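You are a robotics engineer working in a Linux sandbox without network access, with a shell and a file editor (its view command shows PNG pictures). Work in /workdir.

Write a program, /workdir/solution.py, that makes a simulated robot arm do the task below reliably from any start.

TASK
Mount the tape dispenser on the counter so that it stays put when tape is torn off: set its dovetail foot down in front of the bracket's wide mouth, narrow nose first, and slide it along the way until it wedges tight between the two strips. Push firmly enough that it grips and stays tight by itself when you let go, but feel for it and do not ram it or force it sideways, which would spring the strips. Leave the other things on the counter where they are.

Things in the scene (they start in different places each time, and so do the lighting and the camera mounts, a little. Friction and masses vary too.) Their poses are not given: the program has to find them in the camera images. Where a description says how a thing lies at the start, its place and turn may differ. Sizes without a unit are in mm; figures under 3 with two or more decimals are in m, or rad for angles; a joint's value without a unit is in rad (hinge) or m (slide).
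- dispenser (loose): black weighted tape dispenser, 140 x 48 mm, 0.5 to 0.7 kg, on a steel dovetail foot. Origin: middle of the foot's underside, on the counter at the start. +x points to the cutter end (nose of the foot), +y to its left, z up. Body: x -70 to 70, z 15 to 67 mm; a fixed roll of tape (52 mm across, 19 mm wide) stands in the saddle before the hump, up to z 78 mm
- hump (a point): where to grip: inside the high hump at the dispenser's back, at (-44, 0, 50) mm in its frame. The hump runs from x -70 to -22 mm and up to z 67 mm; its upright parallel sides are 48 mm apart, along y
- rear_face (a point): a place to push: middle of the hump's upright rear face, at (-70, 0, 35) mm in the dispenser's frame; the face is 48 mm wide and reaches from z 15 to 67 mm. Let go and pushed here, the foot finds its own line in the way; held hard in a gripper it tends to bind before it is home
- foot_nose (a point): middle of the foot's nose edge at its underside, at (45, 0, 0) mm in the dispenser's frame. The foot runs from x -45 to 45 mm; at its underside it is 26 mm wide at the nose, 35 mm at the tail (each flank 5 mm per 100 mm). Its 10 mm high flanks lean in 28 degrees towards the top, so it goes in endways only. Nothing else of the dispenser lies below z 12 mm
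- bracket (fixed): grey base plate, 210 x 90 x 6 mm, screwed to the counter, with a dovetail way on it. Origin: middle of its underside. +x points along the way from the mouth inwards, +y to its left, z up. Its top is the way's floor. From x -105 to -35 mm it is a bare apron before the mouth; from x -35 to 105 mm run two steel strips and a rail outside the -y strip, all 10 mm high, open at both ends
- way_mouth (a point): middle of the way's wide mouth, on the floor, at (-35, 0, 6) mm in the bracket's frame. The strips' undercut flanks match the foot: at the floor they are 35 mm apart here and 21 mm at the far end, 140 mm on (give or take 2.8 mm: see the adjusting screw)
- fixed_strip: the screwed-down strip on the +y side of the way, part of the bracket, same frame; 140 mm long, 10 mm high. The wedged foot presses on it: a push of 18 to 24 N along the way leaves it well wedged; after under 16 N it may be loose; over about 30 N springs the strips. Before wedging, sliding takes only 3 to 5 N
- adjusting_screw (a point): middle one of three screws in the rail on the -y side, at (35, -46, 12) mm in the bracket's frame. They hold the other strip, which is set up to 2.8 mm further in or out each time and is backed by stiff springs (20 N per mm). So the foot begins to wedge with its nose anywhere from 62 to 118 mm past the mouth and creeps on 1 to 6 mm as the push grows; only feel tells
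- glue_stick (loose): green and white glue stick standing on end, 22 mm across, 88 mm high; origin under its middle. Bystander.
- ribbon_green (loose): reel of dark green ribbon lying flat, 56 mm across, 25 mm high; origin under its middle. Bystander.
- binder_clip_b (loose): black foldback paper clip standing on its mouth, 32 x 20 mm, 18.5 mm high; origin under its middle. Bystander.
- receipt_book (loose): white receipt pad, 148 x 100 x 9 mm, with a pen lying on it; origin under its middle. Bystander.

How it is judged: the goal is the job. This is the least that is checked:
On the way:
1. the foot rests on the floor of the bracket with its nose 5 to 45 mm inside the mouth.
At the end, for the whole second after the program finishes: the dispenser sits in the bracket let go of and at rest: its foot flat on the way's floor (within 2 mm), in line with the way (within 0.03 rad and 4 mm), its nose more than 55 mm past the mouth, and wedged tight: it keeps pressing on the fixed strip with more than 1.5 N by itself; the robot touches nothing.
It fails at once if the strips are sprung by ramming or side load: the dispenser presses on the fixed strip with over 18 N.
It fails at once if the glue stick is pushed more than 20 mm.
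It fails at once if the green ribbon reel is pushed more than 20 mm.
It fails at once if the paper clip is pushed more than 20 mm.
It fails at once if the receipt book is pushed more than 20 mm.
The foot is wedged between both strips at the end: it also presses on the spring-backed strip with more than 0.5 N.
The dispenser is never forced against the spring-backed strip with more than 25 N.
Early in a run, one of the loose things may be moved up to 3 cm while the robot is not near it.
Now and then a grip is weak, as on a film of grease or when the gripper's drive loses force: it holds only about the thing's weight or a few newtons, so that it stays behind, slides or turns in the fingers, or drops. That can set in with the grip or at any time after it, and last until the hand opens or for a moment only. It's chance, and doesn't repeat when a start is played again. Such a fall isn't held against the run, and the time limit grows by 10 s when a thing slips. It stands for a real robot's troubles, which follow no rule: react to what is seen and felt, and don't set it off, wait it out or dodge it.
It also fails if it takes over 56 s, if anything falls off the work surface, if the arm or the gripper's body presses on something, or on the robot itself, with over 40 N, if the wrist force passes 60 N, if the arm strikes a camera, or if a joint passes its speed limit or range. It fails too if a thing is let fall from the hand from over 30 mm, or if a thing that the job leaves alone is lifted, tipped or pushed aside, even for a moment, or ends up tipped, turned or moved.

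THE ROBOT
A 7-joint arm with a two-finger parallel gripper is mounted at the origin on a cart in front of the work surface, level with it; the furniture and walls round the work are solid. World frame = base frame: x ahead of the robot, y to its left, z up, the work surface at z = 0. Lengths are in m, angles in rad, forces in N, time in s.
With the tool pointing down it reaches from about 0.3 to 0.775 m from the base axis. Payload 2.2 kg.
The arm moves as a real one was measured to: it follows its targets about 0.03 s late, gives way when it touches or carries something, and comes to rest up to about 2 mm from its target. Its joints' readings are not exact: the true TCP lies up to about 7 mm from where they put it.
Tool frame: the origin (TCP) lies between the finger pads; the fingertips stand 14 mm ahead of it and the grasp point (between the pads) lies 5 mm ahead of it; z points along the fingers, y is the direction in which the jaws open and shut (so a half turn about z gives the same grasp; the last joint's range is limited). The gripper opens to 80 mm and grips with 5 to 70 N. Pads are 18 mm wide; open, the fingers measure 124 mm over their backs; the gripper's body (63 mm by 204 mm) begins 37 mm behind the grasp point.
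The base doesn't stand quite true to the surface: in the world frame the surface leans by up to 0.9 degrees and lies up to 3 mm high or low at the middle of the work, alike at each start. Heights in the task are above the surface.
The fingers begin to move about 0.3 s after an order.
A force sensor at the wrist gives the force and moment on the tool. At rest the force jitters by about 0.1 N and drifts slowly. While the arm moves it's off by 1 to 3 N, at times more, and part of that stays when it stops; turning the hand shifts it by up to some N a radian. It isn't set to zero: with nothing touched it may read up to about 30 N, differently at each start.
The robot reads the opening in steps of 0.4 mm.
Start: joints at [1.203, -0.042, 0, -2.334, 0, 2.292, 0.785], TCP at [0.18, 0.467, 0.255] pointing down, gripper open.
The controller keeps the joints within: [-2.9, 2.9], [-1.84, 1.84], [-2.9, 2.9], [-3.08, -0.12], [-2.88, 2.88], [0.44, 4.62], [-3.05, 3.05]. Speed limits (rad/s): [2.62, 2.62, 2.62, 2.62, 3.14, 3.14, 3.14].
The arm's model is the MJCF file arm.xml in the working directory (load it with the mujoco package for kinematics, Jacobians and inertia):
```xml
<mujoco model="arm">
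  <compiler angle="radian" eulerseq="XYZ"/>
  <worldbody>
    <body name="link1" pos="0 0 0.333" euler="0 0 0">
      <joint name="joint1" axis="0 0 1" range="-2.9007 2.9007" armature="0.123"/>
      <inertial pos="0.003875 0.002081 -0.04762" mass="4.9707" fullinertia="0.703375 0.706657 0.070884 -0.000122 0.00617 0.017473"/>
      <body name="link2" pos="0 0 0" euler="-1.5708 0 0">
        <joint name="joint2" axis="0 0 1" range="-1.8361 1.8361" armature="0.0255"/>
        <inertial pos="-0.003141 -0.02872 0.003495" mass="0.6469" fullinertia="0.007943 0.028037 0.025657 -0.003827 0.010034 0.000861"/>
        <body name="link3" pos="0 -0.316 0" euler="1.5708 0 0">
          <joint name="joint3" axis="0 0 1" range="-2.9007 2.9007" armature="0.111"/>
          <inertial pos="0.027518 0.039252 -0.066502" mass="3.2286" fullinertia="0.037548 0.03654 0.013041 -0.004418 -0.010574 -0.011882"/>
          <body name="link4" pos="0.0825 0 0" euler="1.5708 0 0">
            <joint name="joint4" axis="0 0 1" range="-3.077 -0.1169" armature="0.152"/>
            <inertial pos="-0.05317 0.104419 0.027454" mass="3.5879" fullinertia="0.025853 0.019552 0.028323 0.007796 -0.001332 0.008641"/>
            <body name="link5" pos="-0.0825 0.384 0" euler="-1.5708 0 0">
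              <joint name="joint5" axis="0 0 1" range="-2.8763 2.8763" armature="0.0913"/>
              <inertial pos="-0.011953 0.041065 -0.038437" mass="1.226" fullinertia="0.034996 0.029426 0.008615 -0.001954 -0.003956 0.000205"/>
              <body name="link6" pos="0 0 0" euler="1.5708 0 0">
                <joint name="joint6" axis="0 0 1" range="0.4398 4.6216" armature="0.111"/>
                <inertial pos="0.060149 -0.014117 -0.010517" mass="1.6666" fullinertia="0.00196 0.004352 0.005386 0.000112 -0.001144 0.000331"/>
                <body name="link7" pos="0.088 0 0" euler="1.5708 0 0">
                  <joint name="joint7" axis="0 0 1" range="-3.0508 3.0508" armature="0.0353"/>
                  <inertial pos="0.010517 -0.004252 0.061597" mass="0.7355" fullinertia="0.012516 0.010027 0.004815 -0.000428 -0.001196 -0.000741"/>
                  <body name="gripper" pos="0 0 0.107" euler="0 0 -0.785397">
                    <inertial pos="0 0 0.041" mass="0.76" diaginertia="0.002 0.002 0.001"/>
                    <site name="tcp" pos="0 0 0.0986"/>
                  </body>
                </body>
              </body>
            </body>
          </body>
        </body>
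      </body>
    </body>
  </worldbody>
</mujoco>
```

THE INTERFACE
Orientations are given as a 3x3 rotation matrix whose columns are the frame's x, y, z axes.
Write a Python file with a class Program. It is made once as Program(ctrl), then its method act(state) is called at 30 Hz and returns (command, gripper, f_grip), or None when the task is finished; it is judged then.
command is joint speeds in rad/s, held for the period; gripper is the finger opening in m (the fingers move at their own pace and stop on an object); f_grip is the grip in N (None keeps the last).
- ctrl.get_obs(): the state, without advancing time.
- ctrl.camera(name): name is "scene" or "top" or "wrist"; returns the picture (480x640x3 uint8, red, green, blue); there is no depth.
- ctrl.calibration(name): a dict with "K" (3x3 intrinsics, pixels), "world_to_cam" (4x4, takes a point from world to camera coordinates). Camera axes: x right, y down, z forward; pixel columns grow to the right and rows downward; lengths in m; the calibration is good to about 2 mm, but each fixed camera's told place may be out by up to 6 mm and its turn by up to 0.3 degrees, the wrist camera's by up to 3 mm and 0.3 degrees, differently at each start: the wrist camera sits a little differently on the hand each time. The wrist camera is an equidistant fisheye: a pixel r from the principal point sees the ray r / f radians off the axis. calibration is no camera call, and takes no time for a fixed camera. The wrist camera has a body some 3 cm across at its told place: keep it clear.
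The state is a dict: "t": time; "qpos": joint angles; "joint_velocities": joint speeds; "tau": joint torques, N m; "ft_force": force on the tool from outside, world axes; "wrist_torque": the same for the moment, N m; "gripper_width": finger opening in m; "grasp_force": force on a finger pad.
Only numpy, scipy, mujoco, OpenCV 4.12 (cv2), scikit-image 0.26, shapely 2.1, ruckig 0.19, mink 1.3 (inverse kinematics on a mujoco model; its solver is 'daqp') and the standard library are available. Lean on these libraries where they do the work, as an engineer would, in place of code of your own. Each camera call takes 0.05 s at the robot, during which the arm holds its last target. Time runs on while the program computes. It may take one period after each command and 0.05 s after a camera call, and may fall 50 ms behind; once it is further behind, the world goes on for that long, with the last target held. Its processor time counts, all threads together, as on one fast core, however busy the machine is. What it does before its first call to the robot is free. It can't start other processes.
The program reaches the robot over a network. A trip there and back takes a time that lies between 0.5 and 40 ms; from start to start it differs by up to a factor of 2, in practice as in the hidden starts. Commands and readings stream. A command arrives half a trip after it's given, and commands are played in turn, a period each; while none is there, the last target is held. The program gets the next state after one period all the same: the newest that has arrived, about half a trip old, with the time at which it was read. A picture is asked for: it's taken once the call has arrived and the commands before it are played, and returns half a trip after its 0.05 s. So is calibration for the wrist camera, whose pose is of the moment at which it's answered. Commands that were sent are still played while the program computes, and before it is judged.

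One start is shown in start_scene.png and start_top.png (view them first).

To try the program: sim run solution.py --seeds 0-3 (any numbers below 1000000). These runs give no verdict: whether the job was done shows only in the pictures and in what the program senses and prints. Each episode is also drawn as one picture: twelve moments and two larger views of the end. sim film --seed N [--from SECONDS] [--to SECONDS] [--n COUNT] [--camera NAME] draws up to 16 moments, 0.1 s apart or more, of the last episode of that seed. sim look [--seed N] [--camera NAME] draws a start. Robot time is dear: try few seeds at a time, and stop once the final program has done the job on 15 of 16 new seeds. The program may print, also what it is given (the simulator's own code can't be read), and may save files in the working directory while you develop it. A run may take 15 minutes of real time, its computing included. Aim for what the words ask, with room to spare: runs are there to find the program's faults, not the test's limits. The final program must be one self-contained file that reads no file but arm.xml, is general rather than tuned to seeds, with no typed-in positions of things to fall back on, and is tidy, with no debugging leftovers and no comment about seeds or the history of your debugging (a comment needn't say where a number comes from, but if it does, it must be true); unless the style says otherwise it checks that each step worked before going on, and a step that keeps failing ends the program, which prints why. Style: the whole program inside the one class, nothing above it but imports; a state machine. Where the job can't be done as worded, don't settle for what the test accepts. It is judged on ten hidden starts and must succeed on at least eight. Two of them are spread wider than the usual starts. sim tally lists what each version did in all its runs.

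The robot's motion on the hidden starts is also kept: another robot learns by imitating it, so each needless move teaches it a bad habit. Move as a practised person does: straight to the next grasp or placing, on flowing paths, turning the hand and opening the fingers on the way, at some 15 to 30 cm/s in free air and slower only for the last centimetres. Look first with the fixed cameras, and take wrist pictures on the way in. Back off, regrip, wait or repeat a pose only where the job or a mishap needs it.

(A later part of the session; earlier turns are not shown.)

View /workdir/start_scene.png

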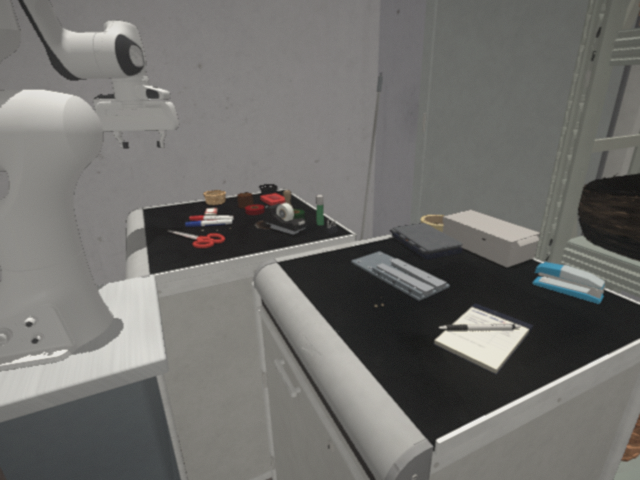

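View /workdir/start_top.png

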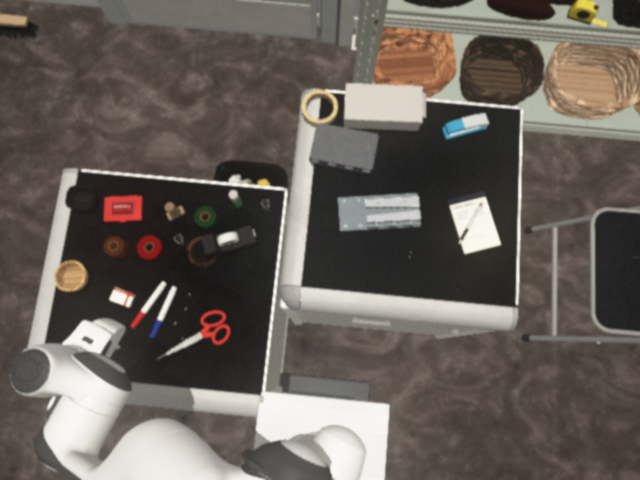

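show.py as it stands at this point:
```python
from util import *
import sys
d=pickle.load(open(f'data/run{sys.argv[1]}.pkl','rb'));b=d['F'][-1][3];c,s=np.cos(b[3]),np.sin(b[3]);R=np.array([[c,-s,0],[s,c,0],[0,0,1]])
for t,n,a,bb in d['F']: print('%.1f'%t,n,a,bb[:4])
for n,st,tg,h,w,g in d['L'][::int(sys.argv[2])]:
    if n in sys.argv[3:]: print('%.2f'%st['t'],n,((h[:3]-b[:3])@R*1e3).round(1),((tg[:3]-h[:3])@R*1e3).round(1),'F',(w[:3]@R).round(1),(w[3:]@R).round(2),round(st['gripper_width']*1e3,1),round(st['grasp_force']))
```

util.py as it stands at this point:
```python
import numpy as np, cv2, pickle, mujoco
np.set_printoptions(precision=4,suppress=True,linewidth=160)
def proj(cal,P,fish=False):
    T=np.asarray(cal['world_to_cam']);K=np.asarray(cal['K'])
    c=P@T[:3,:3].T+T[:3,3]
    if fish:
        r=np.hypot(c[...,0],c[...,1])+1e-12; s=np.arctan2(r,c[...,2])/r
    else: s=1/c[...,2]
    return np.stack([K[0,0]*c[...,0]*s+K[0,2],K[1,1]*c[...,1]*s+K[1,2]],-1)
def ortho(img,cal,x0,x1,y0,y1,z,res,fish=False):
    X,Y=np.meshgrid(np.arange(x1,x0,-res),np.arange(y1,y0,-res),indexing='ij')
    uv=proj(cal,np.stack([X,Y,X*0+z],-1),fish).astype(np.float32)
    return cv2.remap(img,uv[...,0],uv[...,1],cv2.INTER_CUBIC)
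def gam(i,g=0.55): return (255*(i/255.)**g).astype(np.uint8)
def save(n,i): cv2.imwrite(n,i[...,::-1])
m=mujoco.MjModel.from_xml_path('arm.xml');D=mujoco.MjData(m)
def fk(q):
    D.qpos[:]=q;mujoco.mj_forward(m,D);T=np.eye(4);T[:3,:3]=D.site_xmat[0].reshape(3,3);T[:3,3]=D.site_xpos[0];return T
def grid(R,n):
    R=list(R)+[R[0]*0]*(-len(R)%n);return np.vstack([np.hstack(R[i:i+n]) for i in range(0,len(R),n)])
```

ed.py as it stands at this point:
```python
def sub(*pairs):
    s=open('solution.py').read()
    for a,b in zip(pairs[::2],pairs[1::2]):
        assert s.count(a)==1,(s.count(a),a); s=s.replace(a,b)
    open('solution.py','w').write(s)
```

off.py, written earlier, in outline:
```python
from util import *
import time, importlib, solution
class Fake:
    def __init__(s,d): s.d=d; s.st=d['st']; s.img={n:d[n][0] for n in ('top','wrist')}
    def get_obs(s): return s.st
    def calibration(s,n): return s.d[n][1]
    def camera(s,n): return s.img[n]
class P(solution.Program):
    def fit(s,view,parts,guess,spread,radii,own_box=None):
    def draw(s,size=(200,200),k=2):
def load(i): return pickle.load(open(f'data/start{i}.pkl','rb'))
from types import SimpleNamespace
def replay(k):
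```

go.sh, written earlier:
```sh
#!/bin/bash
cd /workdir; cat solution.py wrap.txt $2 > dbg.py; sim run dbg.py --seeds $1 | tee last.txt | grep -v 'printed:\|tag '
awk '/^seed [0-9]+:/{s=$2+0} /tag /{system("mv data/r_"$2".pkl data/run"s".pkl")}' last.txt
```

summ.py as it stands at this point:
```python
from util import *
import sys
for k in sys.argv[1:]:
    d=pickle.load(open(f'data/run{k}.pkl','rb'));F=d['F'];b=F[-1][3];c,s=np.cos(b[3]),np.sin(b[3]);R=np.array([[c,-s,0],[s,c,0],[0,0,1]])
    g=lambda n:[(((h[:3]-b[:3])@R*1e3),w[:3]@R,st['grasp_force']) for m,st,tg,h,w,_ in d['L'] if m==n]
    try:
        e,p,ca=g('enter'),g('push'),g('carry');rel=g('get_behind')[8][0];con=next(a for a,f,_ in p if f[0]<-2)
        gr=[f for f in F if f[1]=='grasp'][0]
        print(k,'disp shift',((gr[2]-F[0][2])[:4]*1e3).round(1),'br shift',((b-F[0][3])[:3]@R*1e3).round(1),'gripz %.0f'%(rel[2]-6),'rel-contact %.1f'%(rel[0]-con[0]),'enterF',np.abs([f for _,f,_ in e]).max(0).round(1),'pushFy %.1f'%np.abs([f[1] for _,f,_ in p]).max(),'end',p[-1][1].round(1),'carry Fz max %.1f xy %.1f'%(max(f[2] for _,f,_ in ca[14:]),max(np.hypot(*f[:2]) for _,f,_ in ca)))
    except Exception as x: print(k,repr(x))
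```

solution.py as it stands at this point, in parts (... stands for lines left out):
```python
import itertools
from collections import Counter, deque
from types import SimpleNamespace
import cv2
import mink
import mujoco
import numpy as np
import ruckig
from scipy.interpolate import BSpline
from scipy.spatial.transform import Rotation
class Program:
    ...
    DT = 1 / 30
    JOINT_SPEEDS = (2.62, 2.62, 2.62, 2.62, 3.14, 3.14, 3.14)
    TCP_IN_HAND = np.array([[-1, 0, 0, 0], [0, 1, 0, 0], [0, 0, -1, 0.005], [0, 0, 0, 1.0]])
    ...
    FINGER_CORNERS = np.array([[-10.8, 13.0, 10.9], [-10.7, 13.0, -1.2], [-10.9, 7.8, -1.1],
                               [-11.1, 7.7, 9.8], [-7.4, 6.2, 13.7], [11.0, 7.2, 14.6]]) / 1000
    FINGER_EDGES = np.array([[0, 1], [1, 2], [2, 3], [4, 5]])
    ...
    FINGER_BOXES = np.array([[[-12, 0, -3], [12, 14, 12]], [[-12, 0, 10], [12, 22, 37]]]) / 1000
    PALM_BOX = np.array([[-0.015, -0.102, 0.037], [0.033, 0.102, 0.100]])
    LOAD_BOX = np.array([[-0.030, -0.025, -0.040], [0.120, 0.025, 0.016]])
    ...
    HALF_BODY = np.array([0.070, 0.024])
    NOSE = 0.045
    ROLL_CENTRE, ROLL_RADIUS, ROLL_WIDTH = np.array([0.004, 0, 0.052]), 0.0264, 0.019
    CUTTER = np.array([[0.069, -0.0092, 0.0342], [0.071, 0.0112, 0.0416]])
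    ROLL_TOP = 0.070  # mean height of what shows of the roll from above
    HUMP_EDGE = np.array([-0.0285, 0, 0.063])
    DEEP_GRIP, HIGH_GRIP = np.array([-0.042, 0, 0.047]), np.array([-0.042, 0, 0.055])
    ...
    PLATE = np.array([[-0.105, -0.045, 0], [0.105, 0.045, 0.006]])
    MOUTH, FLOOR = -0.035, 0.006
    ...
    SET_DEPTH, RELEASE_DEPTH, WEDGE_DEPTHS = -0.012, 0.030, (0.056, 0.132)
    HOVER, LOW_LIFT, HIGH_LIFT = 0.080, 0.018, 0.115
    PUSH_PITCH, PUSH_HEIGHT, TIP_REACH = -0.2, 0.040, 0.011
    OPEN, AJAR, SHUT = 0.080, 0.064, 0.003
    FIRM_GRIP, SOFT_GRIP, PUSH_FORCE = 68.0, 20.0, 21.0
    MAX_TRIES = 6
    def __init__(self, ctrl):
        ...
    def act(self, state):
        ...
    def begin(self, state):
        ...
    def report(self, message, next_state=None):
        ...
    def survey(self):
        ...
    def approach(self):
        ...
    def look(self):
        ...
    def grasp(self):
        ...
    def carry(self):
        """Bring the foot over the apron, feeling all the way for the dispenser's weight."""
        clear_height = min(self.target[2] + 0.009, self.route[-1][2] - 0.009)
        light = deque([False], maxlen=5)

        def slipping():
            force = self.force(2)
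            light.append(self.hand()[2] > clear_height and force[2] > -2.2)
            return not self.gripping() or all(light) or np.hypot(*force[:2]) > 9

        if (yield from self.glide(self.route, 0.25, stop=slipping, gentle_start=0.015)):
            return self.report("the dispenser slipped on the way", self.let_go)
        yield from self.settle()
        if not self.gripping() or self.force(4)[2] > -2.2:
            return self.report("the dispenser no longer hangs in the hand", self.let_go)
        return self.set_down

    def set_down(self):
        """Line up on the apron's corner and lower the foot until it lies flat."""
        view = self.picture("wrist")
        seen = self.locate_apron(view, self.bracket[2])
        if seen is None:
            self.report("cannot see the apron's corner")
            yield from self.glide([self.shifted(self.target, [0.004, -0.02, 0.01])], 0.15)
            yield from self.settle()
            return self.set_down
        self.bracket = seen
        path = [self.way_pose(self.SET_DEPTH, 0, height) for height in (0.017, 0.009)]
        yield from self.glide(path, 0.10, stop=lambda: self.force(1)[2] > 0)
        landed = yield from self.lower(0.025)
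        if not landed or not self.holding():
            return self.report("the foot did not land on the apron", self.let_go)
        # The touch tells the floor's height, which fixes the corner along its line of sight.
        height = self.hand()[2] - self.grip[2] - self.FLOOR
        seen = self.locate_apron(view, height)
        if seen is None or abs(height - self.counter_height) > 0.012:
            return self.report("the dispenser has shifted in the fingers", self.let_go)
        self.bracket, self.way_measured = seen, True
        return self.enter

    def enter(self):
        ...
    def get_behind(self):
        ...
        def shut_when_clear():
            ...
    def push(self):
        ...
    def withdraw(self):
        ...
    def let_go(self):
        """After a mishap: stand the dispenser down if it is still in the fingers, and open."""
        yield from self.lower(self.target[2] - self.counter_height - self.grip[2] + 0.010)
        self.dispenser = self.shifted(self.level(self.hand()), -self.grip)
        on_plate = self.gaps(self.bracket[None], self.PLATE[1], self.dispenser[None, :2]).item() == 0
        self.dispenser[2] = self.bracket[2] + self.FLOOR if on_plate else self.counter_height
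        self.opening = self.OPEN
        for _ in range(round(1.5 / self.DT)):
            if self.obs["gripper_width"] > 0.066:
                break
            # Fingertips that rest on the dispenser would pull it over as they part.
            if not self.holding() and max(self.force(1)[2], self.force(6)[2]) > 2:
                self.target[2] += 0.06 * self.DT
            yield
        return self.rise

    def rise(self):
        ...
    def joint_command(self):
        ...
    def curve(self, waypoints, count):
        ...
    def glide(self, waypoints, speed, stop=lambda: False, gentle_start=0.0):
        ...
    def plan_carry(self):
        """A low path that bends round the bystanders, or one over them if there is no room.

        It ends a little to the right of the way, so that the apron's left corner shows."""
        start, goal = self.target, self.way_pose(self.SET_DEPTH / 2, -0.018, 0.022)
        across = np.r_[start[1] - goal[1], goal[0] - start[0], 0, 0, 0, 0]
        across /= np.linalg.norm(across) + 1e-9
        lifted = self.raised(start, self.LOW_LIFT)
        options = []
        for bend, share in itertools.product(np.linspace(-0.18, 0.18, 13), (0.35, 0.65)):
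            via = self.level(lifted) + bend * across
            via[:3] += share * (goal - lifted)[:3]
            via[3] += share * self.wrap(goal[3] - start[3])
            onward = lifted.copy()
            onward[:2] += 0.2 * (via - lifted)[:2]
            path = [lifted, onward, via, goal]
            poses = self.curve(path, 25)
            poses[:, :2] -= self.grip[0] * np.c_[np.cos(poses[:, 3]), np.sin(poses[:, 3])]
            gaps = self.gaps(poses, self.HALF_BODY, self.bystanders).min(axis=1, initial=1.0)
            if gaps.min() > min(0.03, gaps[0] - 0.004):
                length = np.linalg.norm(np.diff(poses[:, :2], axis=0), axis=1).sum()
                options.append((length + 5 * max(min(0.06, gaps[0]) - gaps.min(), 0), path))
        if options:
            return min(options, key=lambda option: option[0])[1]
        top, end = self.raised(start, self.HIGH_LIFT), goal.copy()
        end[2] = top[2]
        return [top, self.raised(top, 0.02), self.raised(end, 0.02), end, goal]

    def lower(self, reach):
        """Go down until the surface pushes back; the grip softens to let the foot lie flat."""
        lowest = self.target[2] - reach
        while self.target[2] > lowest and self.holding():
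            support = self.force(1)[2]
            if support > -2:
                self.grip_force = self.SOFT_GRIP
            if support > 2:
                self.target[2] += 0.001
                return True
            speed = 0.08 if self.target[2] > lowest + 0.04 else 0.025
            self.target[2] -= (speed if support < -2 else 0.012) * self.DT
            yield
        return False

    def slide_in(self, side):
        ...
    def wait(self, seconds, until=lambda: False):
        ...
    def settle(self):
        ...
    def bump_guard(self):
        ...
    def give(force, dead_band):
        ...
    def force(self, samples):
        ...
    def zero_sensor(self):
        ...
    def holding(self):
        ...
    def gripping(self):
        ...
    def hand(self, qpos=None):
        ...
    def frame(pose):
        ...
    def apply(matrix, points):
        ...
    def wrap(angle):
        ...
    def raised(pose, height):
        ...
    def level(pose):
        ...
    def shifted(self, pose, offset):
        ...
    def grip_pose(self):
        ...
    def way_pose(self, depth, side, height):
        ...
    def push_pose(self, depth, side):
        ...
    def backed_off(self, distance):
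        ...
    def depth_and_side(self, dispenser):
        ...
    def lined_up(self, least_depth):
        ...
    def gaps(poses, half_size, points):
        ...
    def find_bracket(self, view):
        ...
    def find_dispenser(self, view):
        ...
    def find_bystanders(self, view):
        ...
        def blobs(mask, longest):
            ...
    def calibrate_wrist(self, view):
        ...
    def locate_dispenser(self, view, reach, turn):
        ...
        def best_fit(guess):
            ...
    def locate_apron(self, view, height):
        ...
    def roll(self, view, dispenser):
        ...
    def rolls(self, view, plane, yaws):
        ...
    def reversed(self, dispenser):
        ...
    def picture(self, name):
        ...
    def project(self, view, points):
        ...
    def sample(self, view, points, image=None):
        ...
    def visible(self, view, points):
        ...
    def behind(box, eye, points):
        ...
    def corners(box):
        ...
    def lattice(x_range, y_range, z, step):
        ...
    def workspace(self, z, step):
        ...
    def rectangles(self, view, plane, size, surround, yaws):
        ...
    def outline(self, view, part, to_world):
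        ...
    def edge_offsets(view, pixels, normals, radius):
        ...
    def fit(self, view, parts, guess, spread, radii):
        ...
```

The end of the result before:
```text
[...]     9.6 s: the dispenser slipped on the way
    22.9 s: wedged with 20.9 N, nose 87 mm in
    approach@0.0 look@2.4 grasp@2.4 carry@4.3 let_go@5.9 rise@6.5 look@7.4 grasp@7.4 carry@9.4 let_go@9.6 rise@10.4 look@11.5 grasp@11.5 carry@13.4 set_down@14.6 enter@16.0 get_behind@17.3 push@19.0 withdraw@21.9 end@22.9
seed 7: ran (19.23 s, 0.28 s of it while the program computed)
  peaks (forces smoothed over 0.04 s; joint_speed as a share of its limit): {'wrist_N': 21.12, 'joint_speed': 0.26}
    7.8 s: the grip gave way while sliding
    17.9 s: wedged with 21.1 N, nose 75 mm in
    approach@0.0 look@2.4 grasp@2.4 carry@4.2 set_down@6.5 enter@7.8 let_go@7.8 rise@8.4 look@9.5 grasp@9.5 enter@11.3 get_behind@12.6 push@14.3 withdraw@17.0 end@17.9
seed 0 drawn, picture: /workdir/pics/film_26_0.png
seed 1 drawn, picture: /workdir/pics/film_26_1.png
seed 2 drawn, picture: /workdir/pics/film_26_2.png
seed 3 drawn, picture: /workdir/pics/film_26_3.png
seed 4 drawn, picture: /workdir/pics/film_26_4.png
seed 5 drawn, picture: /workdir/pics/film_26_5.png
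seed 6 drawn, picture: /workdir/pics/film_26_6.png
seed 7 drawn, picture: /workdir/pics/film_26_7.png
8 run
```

```bash
cd /workdir; python3 show.py 0 2 carry let_go | tail -28 | cut -c1-150;  python3 show.py 6 2 carry let_go | sed -n '1,18p;34,68p';python3 show.py 3 3 let_go | tail -20; python3 -c "
from util import *
R=[]
for k in (0,1,2,3,4,6):
  d=pickle.load(open(f'data/run{k}.pkl','rb'))
  R+=[cv2.putText(gam(v[2]['colour'],.6),str(k),(10,30),0,1,(255,255,0)) for v in d['V'][3:] if v[0]=='look']
save('m.png',grid(R[:4]+R[5:],3))"
```

View /workdir/m.png

```text
5.07 carry [-282.7 -260.8   61.1] [20.4 -1.9  5.1] F [-0.9  0.6 -7.6] [ 0.37  0.83 -0.15] 47.2 68
5.13 carry [-266.7 -261.8   62.1] [20.8 -2.2  4.5] F [-0.  -0.8 -7.3] [ 0.38  0.75 -0.17] 47.2 68
5.20 carry [-249.5 -262.8   63.3] [20.  -2.4  3.7] F [ 0.8  0.8 -6.5] [ 0.39  0.68 -0.16] 47.2 68
5.27 carry [-232.2 -264.1   64. ] [19.2 -1.1  3.4] F [ 1.   1.3 -5.8] [ 0.4   0.62 -0.15] 47.2 68
5.33 carry [-215.5 -265.1   64.4] [17.5  6.1  3.4] F [ 1.3 -1.7 -4.8] [-0.1   0.26 -0.26] 47.6 68
5.40 carry [-199.9 -263.3   65.3] [14.2 15.2  3.1] F [-3.6 -5.7 -3.5] [-0.57  1.31 -0.34] 47.6 68
5.47 carry [-189.7 -254.2   68.4] [13.5 19.3  0.6] F [-4.2 -4.5  0.3] [-0.52  1.48 -0.31] 49.5 68
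5.53 carry [-179.9 -240.8   70.3] [11.4 20.3 -0.9] F [-2.7 -2.1 -1.2] [-0.25  1.03 -0.32] 51.4 68
5.60 carry [-169.4 -225.6   70.4] [ 7.1 19.8 -0.4] F [-6.7 -4.7 -0.8] [-0.78  2.15 -0.41] 50.7 68
5.67 carry [-161.7 -209.1   70.7] [ 1.8  9.9 -0.5] F [-1.1  1.  -2.3] [ 0.22  0.72 -0.28] 49.5 68
5.73 let_go [-156.5 -196.2   70.1] [-3.3 -2.9 -0.3] F [1.6 4.1 0.9] [ 0.64  0.31 -0.13] 48.4 68
5.80 let_go [-155.4 -192.5   69.4] [-4.5 -6.6 -0.5] F [1.3 2.9 0. ] [ 0.59  0.31 -0.18] 48.8 20
5.87 let_go [-158.2 -196.1   68.6] [-1.6 -3.  -0.5] F [0.5 0.3 0.2] [ 0.29  0.49 -0.14] 48.8 20
5.93 let_go [-161.2 -199.7   67.8] [ 1.4  0.6 -0.4] F [-1.  -0.5  0.1] [ 0.24  0.52 -0.16] 44.2 20
6.00 let_go [-161.9 -200.2   67.7] [ 2.1  1.1 -0.3] F [-0.8 -0.2  0.1] [ 0.26  0.52 -0.16] 38.2 0
6.07 let_go [-160.7 -199.4   67.7] [ 0.9  0.3 -0.3] F [-0.1  0.   0.1] [ 0.32  0.44 -0.16] 31.8 0
6.13 let_go [-159.8 -198.8   67.7] [ 0.  -0.3 -0.4] F [ 0.4  0.  -0.2] [ 0.33  0.43 -0.17] 24.9 0
6.20 let_go [-159.8 -198.8   67.7] [-0.  -0.3 -0.3] F [-0.2 -0.1 -0.1] [ 0.3   0.49 -0.15] 18.5 0
6.27 let_go [-159.8 -198.8   67.7] [-0.  -0.3 -0.4] F [ 0.1 -0.  -0.2] [ 0.3   0.46 -0.14] 11.7 0
6.33 let_go [-159.8 -198.8   67.7] [-0.1 -0.3 -0.3] F [-0.1 -0.  -0.1] [ 0.3   0.48 -0.17] 12.1 0
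6.40 let_go [-159.8 -198.8   67.7] [-0.  -0.3 -0.3] F [-0.  -0.  -0.2] [ 0.3   0.48 -0.16] 17.8 0
6.47 let_go [-159.8 -198.8   67.7] [-0.1 -0.3 -0.3] F [-0.1 -0.1 -0. ] [ 0.31  0.47 -0.16] 24.2 0
6.53 let_go [-159.7 -198.8   67.7] [-0.1 -0.3 -0.3] F [-0. -0.  0.] [ 0.31  0.46 -0.15] 30.6 0
6.60 let_go [-159.8 -198.8   67.7] [-0.  -0.3 -0.4] F [-0.  0. -0.] [ 0.3   0.44 -0.17] 37.4 0
6.67 let_go [-159.8 -198.8   67.7] [-0.  -0.3 -0.3] F [-0.   0.  -0.1] [ 0.32  0.47 -0.16] 43.8 0
6.73 let_go [-159.8 -198.8   67.7] [-0.  -0.3 -0.4] F [-0.1  0.1  0. ] [ 0.31  0.47 -0.16] 50.7 0
6.80 let_go [-159.8 -198.8   67.7] [-0.1 -0.3 -0.3] F [-0.1 -0.   0.1] [ 0.3   0.47 -0.14] 57.5 0
6.87 let_go [-159.8 -198.8   67.7] [-0.  -0.3 -0.3] F [-0.1 -0.  -0.1] [ 0.3   0.48 -0.15] 63.9 0
0.0 approach [0.4381 0.1956 0.     4.9458 0.     0.    ] [ 0.6132 -0.1172  0.      4.6361]
2.4 look [0.4381 0.1956 0.     4.9458 0.     0.    ] [ 0.6132 -0.1172  0.      4.6361]
2.4 grasp [ 0.4386  0.1985  0.0073  4.9502  0.0014 -0.0003] [ 0.6132 -0.1172  0.0073  4.6361]
4.3 carry [ 0.4386  0.1985  0.0073  4.9502  0.0014 -0.0003] [ 0.6132 -0.1172  0.0073  4.6361]
5.9 let_go [ 0.4386  0.1985  0.0073  4.9502  0.0014 -0.0003] [ 0.6132 -0.1172  0.0073  4.6361]
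6.5 rise [ 0.5754  0.0067  0.0073 -1.596   0.      0.    ] [ 0.6132 -0.1172  0.0073  4.6361]
7.4 look [ 0.5754  0.0067  0.0073 -1.596   0.      0.    ] [ 0.6132 -0.1172  0.0073  4.6361]
7.4 grasp [ 0.5653  0.0309  0.0068 -1.8238  0.0096  0.0055] [ 0.6132 -0.1172  0.0073  4.6361]
9.4 carry [ 0.5653  0.0309  0.0068 -1.8238  0.0096  0.0055] [ 0.6132 -0.1172  0.0073  4.6361]
9.6 let_go [ 0.5653  0.0309  0.0068 -1.8238  0.0096  0.0055] [ 0.6132 -0.1172  0.0073  4.6361]
10.4 rise [ 0.5656  0.0308  0.0073 -1.8223  0.      0.    ] [ 0.6132 -0.1172  0.0073  4.6361]
11.5 look [ 0.5656  0.0308  0.0073 -1.8223  0.      0.    ] [ 0.6132 -0.1172  0.0073  4.6361]
11.5 grasp [ 0.5632  0.0304  0.0055 -1.8348  0.0079 -0.0029] [ 0.6132 -0.1172  0.0073  4.6361]
13.4 carry [ 0.5632  0.0304  0.0055 -1.8348  0.0079 -0.0029] [ 0.6132 -0.1172  0.0073  4.6361]
14.6 set_down [ 0.5632  0.0304  0.0055 -1.8348  0.0079 -0.0029] [ 0.6132 -0.1172  0.0073  4.6361]
16.0 enter [ 0.5632  0.0304  0.0055 -1.8348  0.0079 -0.0029] [ 0.6161 -0.1171  0.0057  4.6338]
17.3 get_behind [ 0.6208 -0.0649  0.0119 -1.6494  0.0009 -0.0011] [ 0.6161 -0.1171  0.0057  4.6338]
19.0 push [ 0.6208 -0.0649  0.0119 -1.6494  0.0009 -0.0011] [ 0.6161 -0.1171  0.0057  4.6338]
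5.16 carry [-292.1 -172.6   66.4] [15.1 15.6  3. ] F [-1.2  0.  -5.9] [-0.31  0.81  0.47] 47.2 68
5.22 carry [-279.3 -161.6   67.4] [14.3 15.5  2.6] F [ 0.1 -1.  -6.1] [-0.25  0.71  0.44] 47.2 68
5.29 carry [-266.4 -150.3   68.1] [13.3 15.1  2.5] F [-0.   0.4 -5.9] [-0.19  0.65  0.44] 47.2 68
5.36 carry [-254.  -139.3   68.4] [13.  15.   2.8] F [-0.2  1.4 -7.2] [-0.19  0.64  0.42] 47.2 68
5.42 carry [-242.2 -128.6   68.7] [13.2 15.2  3.1] F [ 0.5  0.4 -6. ] [-0.2   0.68  0.42] 47.2 68
5.49 carry [-230.7 -117.9   69.1] [13.8 15.5  3.2] F [ 0.5  1.  -5.3] [-0.22  0.69  0.4 ] 47.2 68
5.56 carry [-218.9 -106.9   70. ] [13.9 15.4  2.9] F [ 1.2  1.  -2.9] [-0.02  0.33  0.41] 47.6 68
5.62 carry [-207.1  -95.8   71.6] [14.2 15.3  1.9] F [-3.5 -3.1  0.8] [-1.08  1.21  0.16] 48.0 68
5.69 carry [-196.6  -85.8   73.4] [15.7 16.2  0.6] F [-3.2 -2.8 -0.1] [-0.72  1.    0.25] 48.0 68
5.76 carry [-185.3  -75.3   74.4] [15.8 16.1  0.2] F [-3.1 -3.3 -0.5] [-0.71  1.06  0.24] 48.0 68
5.83 carry [-173.3  -64.4   74.5] [8.5 9.4 0.3] F [-5.2 -3.4  2.5] [-0.85  1.75  0.17] 48.0 68
5.89 let_go [-164.3  -54.9   75.3] [-0.5 -0.  -0.9] F [-2.2  1.7  2. ] [-0.32  1.23  0.18] 49.5 68
5.96 let_go [-161.7  -52.    75.6] [-3.1 -3.  -0.2] F [-1.1  1.1  0.6] [-0.34  0.84  0.18] 49.9 9
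6.03 let_go [-163.5  -53.9   74.4] [-1.3 -1.1  1. ] F [ 0.3  1.  -4.4] [0.12 0.53 0.4 ] 49.5 18
6.09 let_go [-165.3  -55.6   73.3] [0.5 0.6 2.1] F [-0.1  0.  -4.1] [-0.02  0.48  0.41] 49.5 19
6.16 let_go [-165.4  -55.7   73.1] [0.6 0.7 2.3] F [-0.4  0.4 -3.5] [-0.09  0.49  0.34] 49.5 19
6.22 let_go [-165.1  -55.6   73.2] [0.3 0.6 2.2] F [-0.4  0.2 -2.8] [-0.17  0.54  0.34] 49.5 19
6.29 let_go [-165.1  -55.5   73.3] [0.3 0.5 2.1] F [-0.3  0.  -0.3] [-0.24  0.52  0.34] 51.0 0
6.36 let_go [-165.1  -54.9   74.3] [ 0.3 -0.1  1.1] F [-0.4  0.4 -0. ] [-0.19  0.49  0.33] 56.3 0
6.42 let_go [-165.1  -54.6   75.1] [ 0.3 -0.4  0.3] F [-0.4  0.1  0.2] [-0.18  0.49  0.34] 62.7 0
9.43 carry [-184.8  -55.2   48.1] [ 0.3 -0.1  0.5] F [-0.4  0.4 -1.5] [-0.07  0.59  0.17] 46.9 68
9.50 carry [-184.8  -55.2   48.1] [ 0.3 -0.1  1.3] F [-0.2  0.7 -1.5] [-0.05  0.57  0.17] 46.9 68
9.57 carry [-184.8  -54.7   48.5] [ 0.3 -0.6  1.4] F [ 0.1  0.9 -0.8] [-0.02  0.46  0.26] 47.2 14
9.63 let_go [-184.8  -54.7   48.5] [ 0.3 -0.6  0.6] F [ 0.2  0.3 -1. ] [-0.12  0.46  0.24] 47.2 12
9.70 let_go [-184.8  -54.6   48.5] [ 0.3 -0.6 -0.2] F [ 0.3  0.6 -1. ] [-0.07  0.44  0.26] 47.2 20
9.77 let_go [-184.8  -54.7   48.5] [ 0.3 -0.6 -1. ] F [ 0.1  0.4 -0.3] [-0.06  0.45  0.26] 47.2 20
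9.83 let_go [-184.8  -54.7   48.5] [ 0.3 -0.6 -1.7] F [-0.1  0.3  1.3] [-0.1   0.5   0.26] 47.2 20
9.90 let_go [-184.8  -54.7   48.4] [ 0.3 -0.6 -0.7] F [-0.5  0.   2.8] [-0.15  0.54  0.25] 47.2 20
9.97 let_go [-184.8  -54.7   48.4] [ 0.3 -0.6 -0.7] F [-0.4  0.1  2.7] [-0.16  0.53  0.25] 47.2 20
10.03 let_go [-184.8  -54.7   48.4] [ 0.3 -0.6 -0.6] F [-0.4  0.2  2.6] [-0.17  0.53  0.26] 47.2 20
10.10 let_go [-184.8  -54.7   48.4] [ 0.3 -0.6 -0.7] F [-0.4  0.1  2.6] [-0.17  0.54  0.23] 47.2 20
10.17 let_go [-184.8  -54.7   48.4] [ 0.3 -0.6 -0.7] F [-0.4 -0.   2.6] [-0.15  0.53  0.25] 47.2 20
10.23 let_go [-184.8  -54.8   48.3] [ 0.3 -0.5 -0.5] F [ 0.1 -0.  -0. ] [-0.24  0.5   0.21] 48.8 0
10.30 let_go [-184.7  -55.    47.8] [ 0.2 -0.2 -0.1] F [ 0.2  0.1 -0.2] [-0.21  0.46  0.22] 54.1 0
10.37 let_go [-184.7  -55.1   47.7] [ 0.2 -0.2  0. ] F [ 0.1 -0.1 -0.2] [-0.22  0.47  0.19] 60.5 0
5.27 let_go [-363.8  -50.3   66.9] [-6.7 -1.3 -1.6] F [ 3.2  1.8 -4. ] [ 0.36 -0.57 -0.05] 47.2 5
5.37 let_go [-369.9  -53.    64. ] [-0.5  1.4 -1.2] F [-0.2  0.7 -3.5] [ 0.27 -0.15 -0.03] 47.2 5
5.47 let_go [-371.6  -53.1   61.6] [ 1.1  1.5 -0.4] F [-2.4 -1.  -1. ] [-0.13  0.39 -0.09] 47.2 5
5.57 let_go [-371.6  -52.9   60.9] [ 1.1  1.3 -0.9] F [-1.9 -0.7 -0.5] [-0.1   0.33 -0.08] 47.2 5
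5.67 let_go [-371.6  -52.9   60.3] [ 1.1  1.3 -1.6] F [-2.  -0.7 -0.1] [-0.07  0.37 -0.08] 47.2 5
5.77 let_go [-371.6  -52.8   59. ] [ 1.1  1.3 -1.4] F [-2.2 -0.7 -0.1] [-0.06  0.39 -0.08] 47.2 5
5.87 let_go [-371.6  -52.8   57.6] [ 1.1  1.2 -1.2] F [-2.6 -0.7 -0.3] [-0.09  0.44 -0.07] 47.2 5
5.97 let_go [-371.6  -52.7   56.5] [ 1.2  1.2 -1.3] F [-2.7 -0.8 -0. ] [-0.09  0.47 -0.08] 47.2 5
6.07 let_go [-371.6  -52.7   55.5] [ 1.2  1.2 -1.5] F [-2.7 -1.   0.1] [-0.12  0.5  -0.08] 47.2 5
6.17 let_go [-371.7  -52.7   54.3] [ 1.2  1.1 -1.6] F [-2.9 -0.9  0.3] [-0.12  0.55 -0.08] 47.2 5
6.27 let_go [-371.7  -52.6   53.1] [ 1.2  1.1 -1.6] F [-3.4 -1.   0.4] [-0.12  0.61 -0.08] 47.2 5
6.37 let_go [-371.8  -52.6   52. ] [ 1.3  1.  -1.7] F [-3.4 -1.   0.4] [-0.13  0.64 -0.09] 47.2 5
6.47 let_go [-371.9  -52.6   50.9] [ 1.4  1.  -1.7] F [-3.4 -1.   0.6] [-0.12  0.67 -0.07] 47.2 5
6.57 let_go [-372.   -52.5   49.7] [ 1.5  1.  -1.8] F [-3.7 -1.   0.9] [-0.13  0.67 -0.08] 47.2 5
6.67 let_go [-372.2  -52.5   48.9] [ 1.7  1.  -0.4] F [-2.3 -2.6  4.5] [-0.52  0.32 -0.08] 47.2 20
6.77 let_go [-372.1  -52.5   49. ] [ 1.7  0.9 -0.4] F [-2.2 -2.5  3.3] [-0.51  0.33 -0.08] 47.2 20
6.87 let_go [-372.2  -52.5   49. ] [ 1.7  0.9 -0.4] F [-2.2 -2.5  3.4] [-0.52  0.34 -0.1 ] 47.2 20
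6.97 let_go [-372.1  -52.5   49. ] [ 1.7  0.9 -0.4] F [-0.8 -0.2  0.3] [ 0.01  0.   -0.04] 47.6 0
7.07 let_go [-370.8  -52.    48.9] [ 0.3  0.4 -0.3] F [0.3 0.2 0.3] [ 0.11 -0.06 -0.06] 54.8 0
7.17 let_go [-370.3  -51.8   48.9] [-0.2  0.2 -0.3] F [-0.1 -0.  -0. ] [ 0.1  -0.02 -0.05] 64.6 0
```

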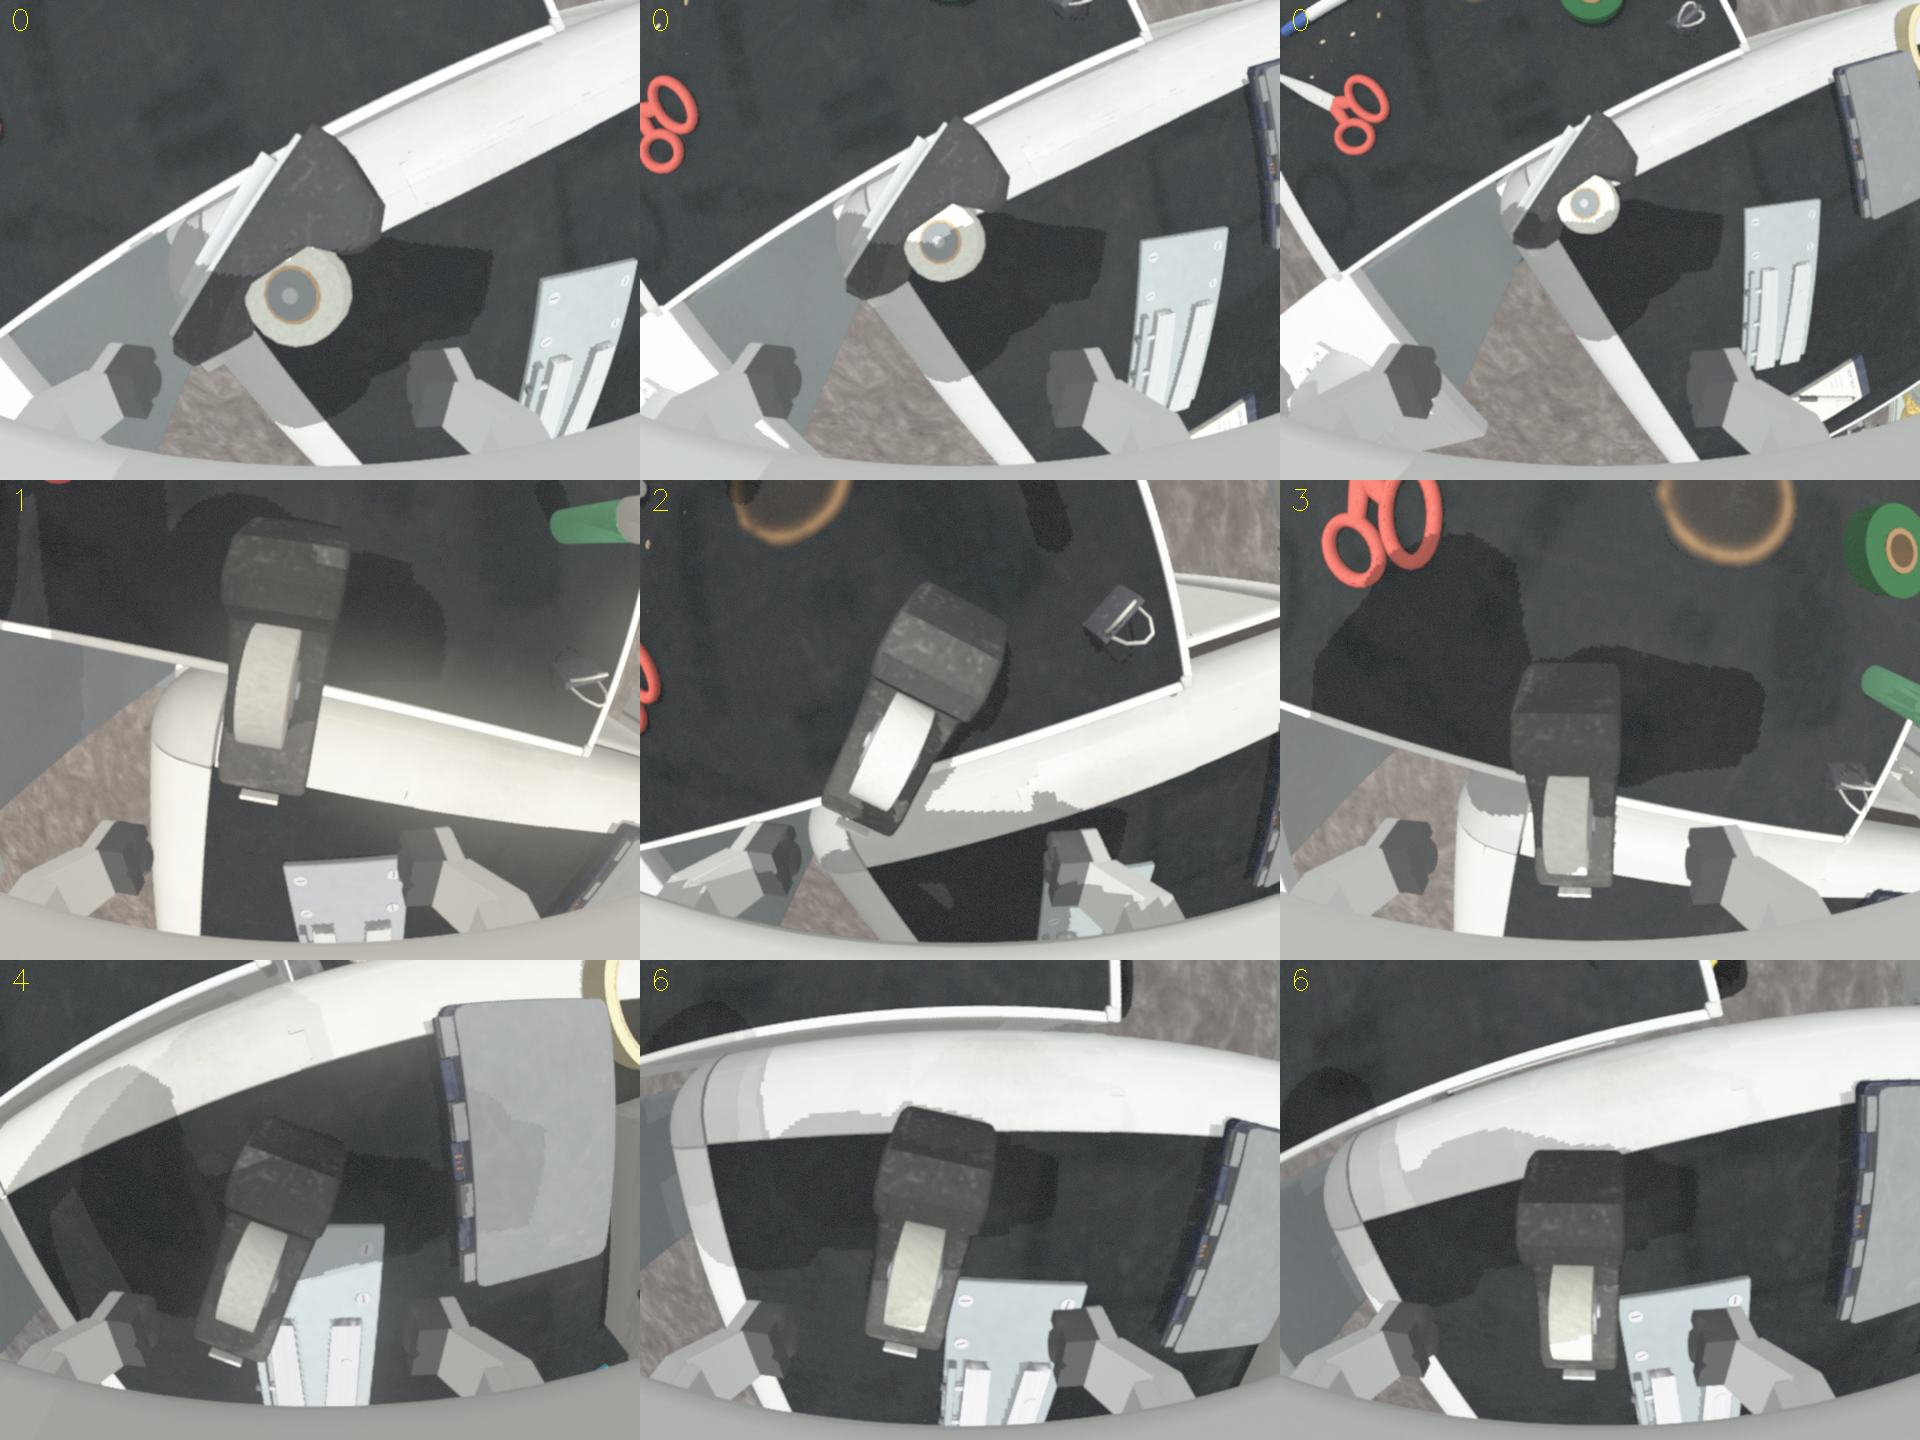

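```bash
cd /workdir; python3 - <<'E'
from ed import sub
sub('''        light = deque([False], maxlen=5)

        def slipping():
            force = self.force(2)
            light.append(self.hand()[2] > clear_height and force[2] > -2.2)
            return not self.gripping() or all(light) or np.hypot(*force[:2]) > 9
''','''        width = self.obs["gripper_width"]

        def slipping():
            force = self.force(2)
            light = self.hand()[2] > clear_height and force[2] > -2.0
            twisted = abs(self.obs["gripper_width"] - width) > 0.001
            return light or twisted or np.hypot(*force[:2]) > 6 or not self.gripping()
''',"self.force(4)[2] > -2.2","self.force(4)[2] > -2.0","self.route, 0.25","self.route, 0.20",
"length + 5 * max(min(0.06,","length + 4 * max(min(0.05,",
"def lower(self, reach):","def lower(self, reach, press):","if support > 2:","if support > press:",
"(speed if support < -2 else 0.012)","(speed if support < press - 4 else 0.012)",
"self.lower(0.025)","self.lower(0.025, press=2)","self.grip[2] + 0.010)","self.grip[2] + 0.004, press=6)")
E
bash go.sh 0-0 inj.txt; bash go.sh 6-6 inj.txt
mkdir -p looks; for s in $(seq 500 539); do f=$(sim look --seed $s --camera top | awk '{print $2}'); mv $f looks/$s.png; done
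cat > t6.py <<'E'
from off import *
import glob
R=[]
for f in sorted(glob.glob('looks/*.png')):
    d=load(1);d['top']=(cv2.imread(f)[...,::-1].copy(),d['top'][1]);p=P(Fake(d));p.fits=[];next(p.survey(),0)
    im=gam(ortho(*d['top'],0.3,0.76,-0.3,0.5,0.03,0.0025))[:184,:320].copy();px=lambda a:(int((.5-a[1])/.0025),int((.76-a[0])/.0025))
    if p.bystanders is not None:
        for a in p.bystanders[::2]: im[np.clip(px(a)[1],0,183),np.clip(px(a)[0],0,319)]=(255,0,255)
        p.target=p.grip_pose();path=p.plan_carry();print(f,len(path),p.grip[2],[round(float(a[1][0]),2) for a in p.fits[:-1]],np.degrees(p.wrap(np.array([p.dispenser[3],p.bracket[3]]))).round())
        for a in p.curve(path,30): cv2.circle(im,px(a),1,(0,255,255),-1)
        for q in (p.dispenser,p.bracket): cv2.arrowedLine(im,px(q),px(p.shifted(q,[.07,0,0])),(255,0,0),1,tipLength=.3)
    R.append(im)
save('m.png',grid(R,5))
E
python3 t6.py
```

View /workdir/m.png

```text
seed 0: ran (20.21 s, 0.2 s of it while the program computed)
  peaks (forces smoothed over 0.04 s; joint_speed as a share of its limit): {'wrist_N': 20.99, 'joint_speed': 0.23}
    5.5 s: the dispenser slipped on the way
    18.9 s: wedged with 20.9 N, nose 75 mm in
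    approach@0.0 look@2.4 grasp@2.4 carry@4.2 let_go@5.5 rise@6.8 look@7.7 grasp@7.7 carry@9.6 set_down@11.8 enter@12.7 get_behind@13.8 push@15.5 withdraw@18.0 end@18.9
seed 0 drawn, picture: /workdir/pics/film_27_0.png
1 run
seed 6: ran (20.14 s, 0.16 s of it while the program computed)
  peaks (forces smoothed over 0.04 s; joint_speed as a share of its limit): {'wrist_N': 20.92, 'joint_speed': 0.35}
    5.8 s: the dispenser slipped on the way
    18.8 s: wedged with 21.0 N, nose 91 mm in
    approach@0.0 look@2.4 grasp@2.4 carry@4.2 let_go@5.8 rise@6.7 look@7.6 grasp@7.6 carry@9.5 set_down@11.0 enter@12.2 get_behind@13.4 push@15.1 withdraw@17.9 end@18.8
seed 6 drawn, picture: /workdir/pics/film_28_6.png
1 run
looks/500.png 4 0.047 [0.81, 0.86] [-80. -95.]
looks/501.png 4 0.047 [0.92, 0.83] [-71. -88.]
looks/502.png 4 0.055 [0.9, 0.99] [-98. -92.]
looks/503.png 4 0.055 [0.95, 0.79] [-89. -89.]
looks/504.png 4 0.055 [0.92, 0.86] [-85. -77.]
looks/505.png 4 0.055 [1.0, 0.77] [-87. -70.]
looks/506.png 4 0.047 [0.97, 0.99] [-88. -93.]
looks/507.png 4 0.047 [0.99, 0.77] [-56. -90.]
looks/508.png 4 0.047 [0.95, 0.98] [ -84. -105.]
looks/509.png 4 0.047 [0.99, 1.0] [-102.  -85.]
looks/510.png 4 0.047 [0.96, 0.96] [-66. -96.]
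looks/511.png 5 0.047 [0.97, 0.69, 0.6, 0.57, 0.8] [-112.  -72.]
looks/512.png 4 0.055 [0.87, 0.99] [-108.  -99.]
looks/513.png 4 0.055 [0.93, 0.99] [-124. -100.]
looks/514.png 4 0.047 [0.97, 0.96] [-76. -89.]
looks/515.png 4 0.047 [0.99, 0.98] [-99. -72.]
looks/516.png 4 0.055 [0.97, 1.0] [-96. -92.]
looks/517.png 4 0.055 [0.96, 0.89] [ -96. -105.]
looks/518.png 4 0.055 [0.97, 0.99] [-98. -81.]
looks/519.png 4 0.055 [1.0, 0.99] [-94. -89.]
looks/520.png 4 0.055 [0.97, 0.97] [-102. -100.]
looks/521.png 4 0.047 [0.96, 1.0] [-105. -107.]
looks/522.png 4 0.047 [0.96, 0.96] [ -67. -101.]
looks/523.png 4 0.047 [0.97, 1.0] [-112.  -87.]
looks/524.png 4 0.047 [0.94, 1.0] [-115. -102.]
looks/525.png 4 0.055 [0.96, 0.84] [ -79. -107.]
looks/526.png 5 0.047 [0.98, 0.66, 0.52, 0.51, 0.42, 0.64, 0.43, 0.82] [ -2. -76.]
looks/527.png 4 0.055 [0.94, 0.96] [-103.  -88.]
looks/528.png 4 0.047 [0.91, 1.0] [-101. -104.]
looks/529.png 4 0.047 [0.97, 0.9] [-77. -99.]
looks/530.png 4 0.055 [0.96, 1.0] [-109.  -89.]
looks/531.png 4 0.055 [0.89, 1.0] [-112.  -81.]
looks/532.png 4 0.047 [0.91, 0.79] [-84. -74.]
looks/533.png 4 0.047 [0.98, 0.97] [ -95. -102.]
looks/534.png 4 0.047 [1.0, 0.99] [-94. -77.]
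looks/535.png 4 0.055 [0.92, 1.0] [-114.  -79.]
looks/536.png 4 0.055 [1.0, 1.0] [-109.  -71.]
looks/537.png 4 0.047 [0.92, 1.0] [-107.  -88.]
looks/538.png 4 0.047 [0.95, 1.0] [-101. -109.]
looks/539.png 4 0.055 [0.88, 1.0] [-120. -104.]
```

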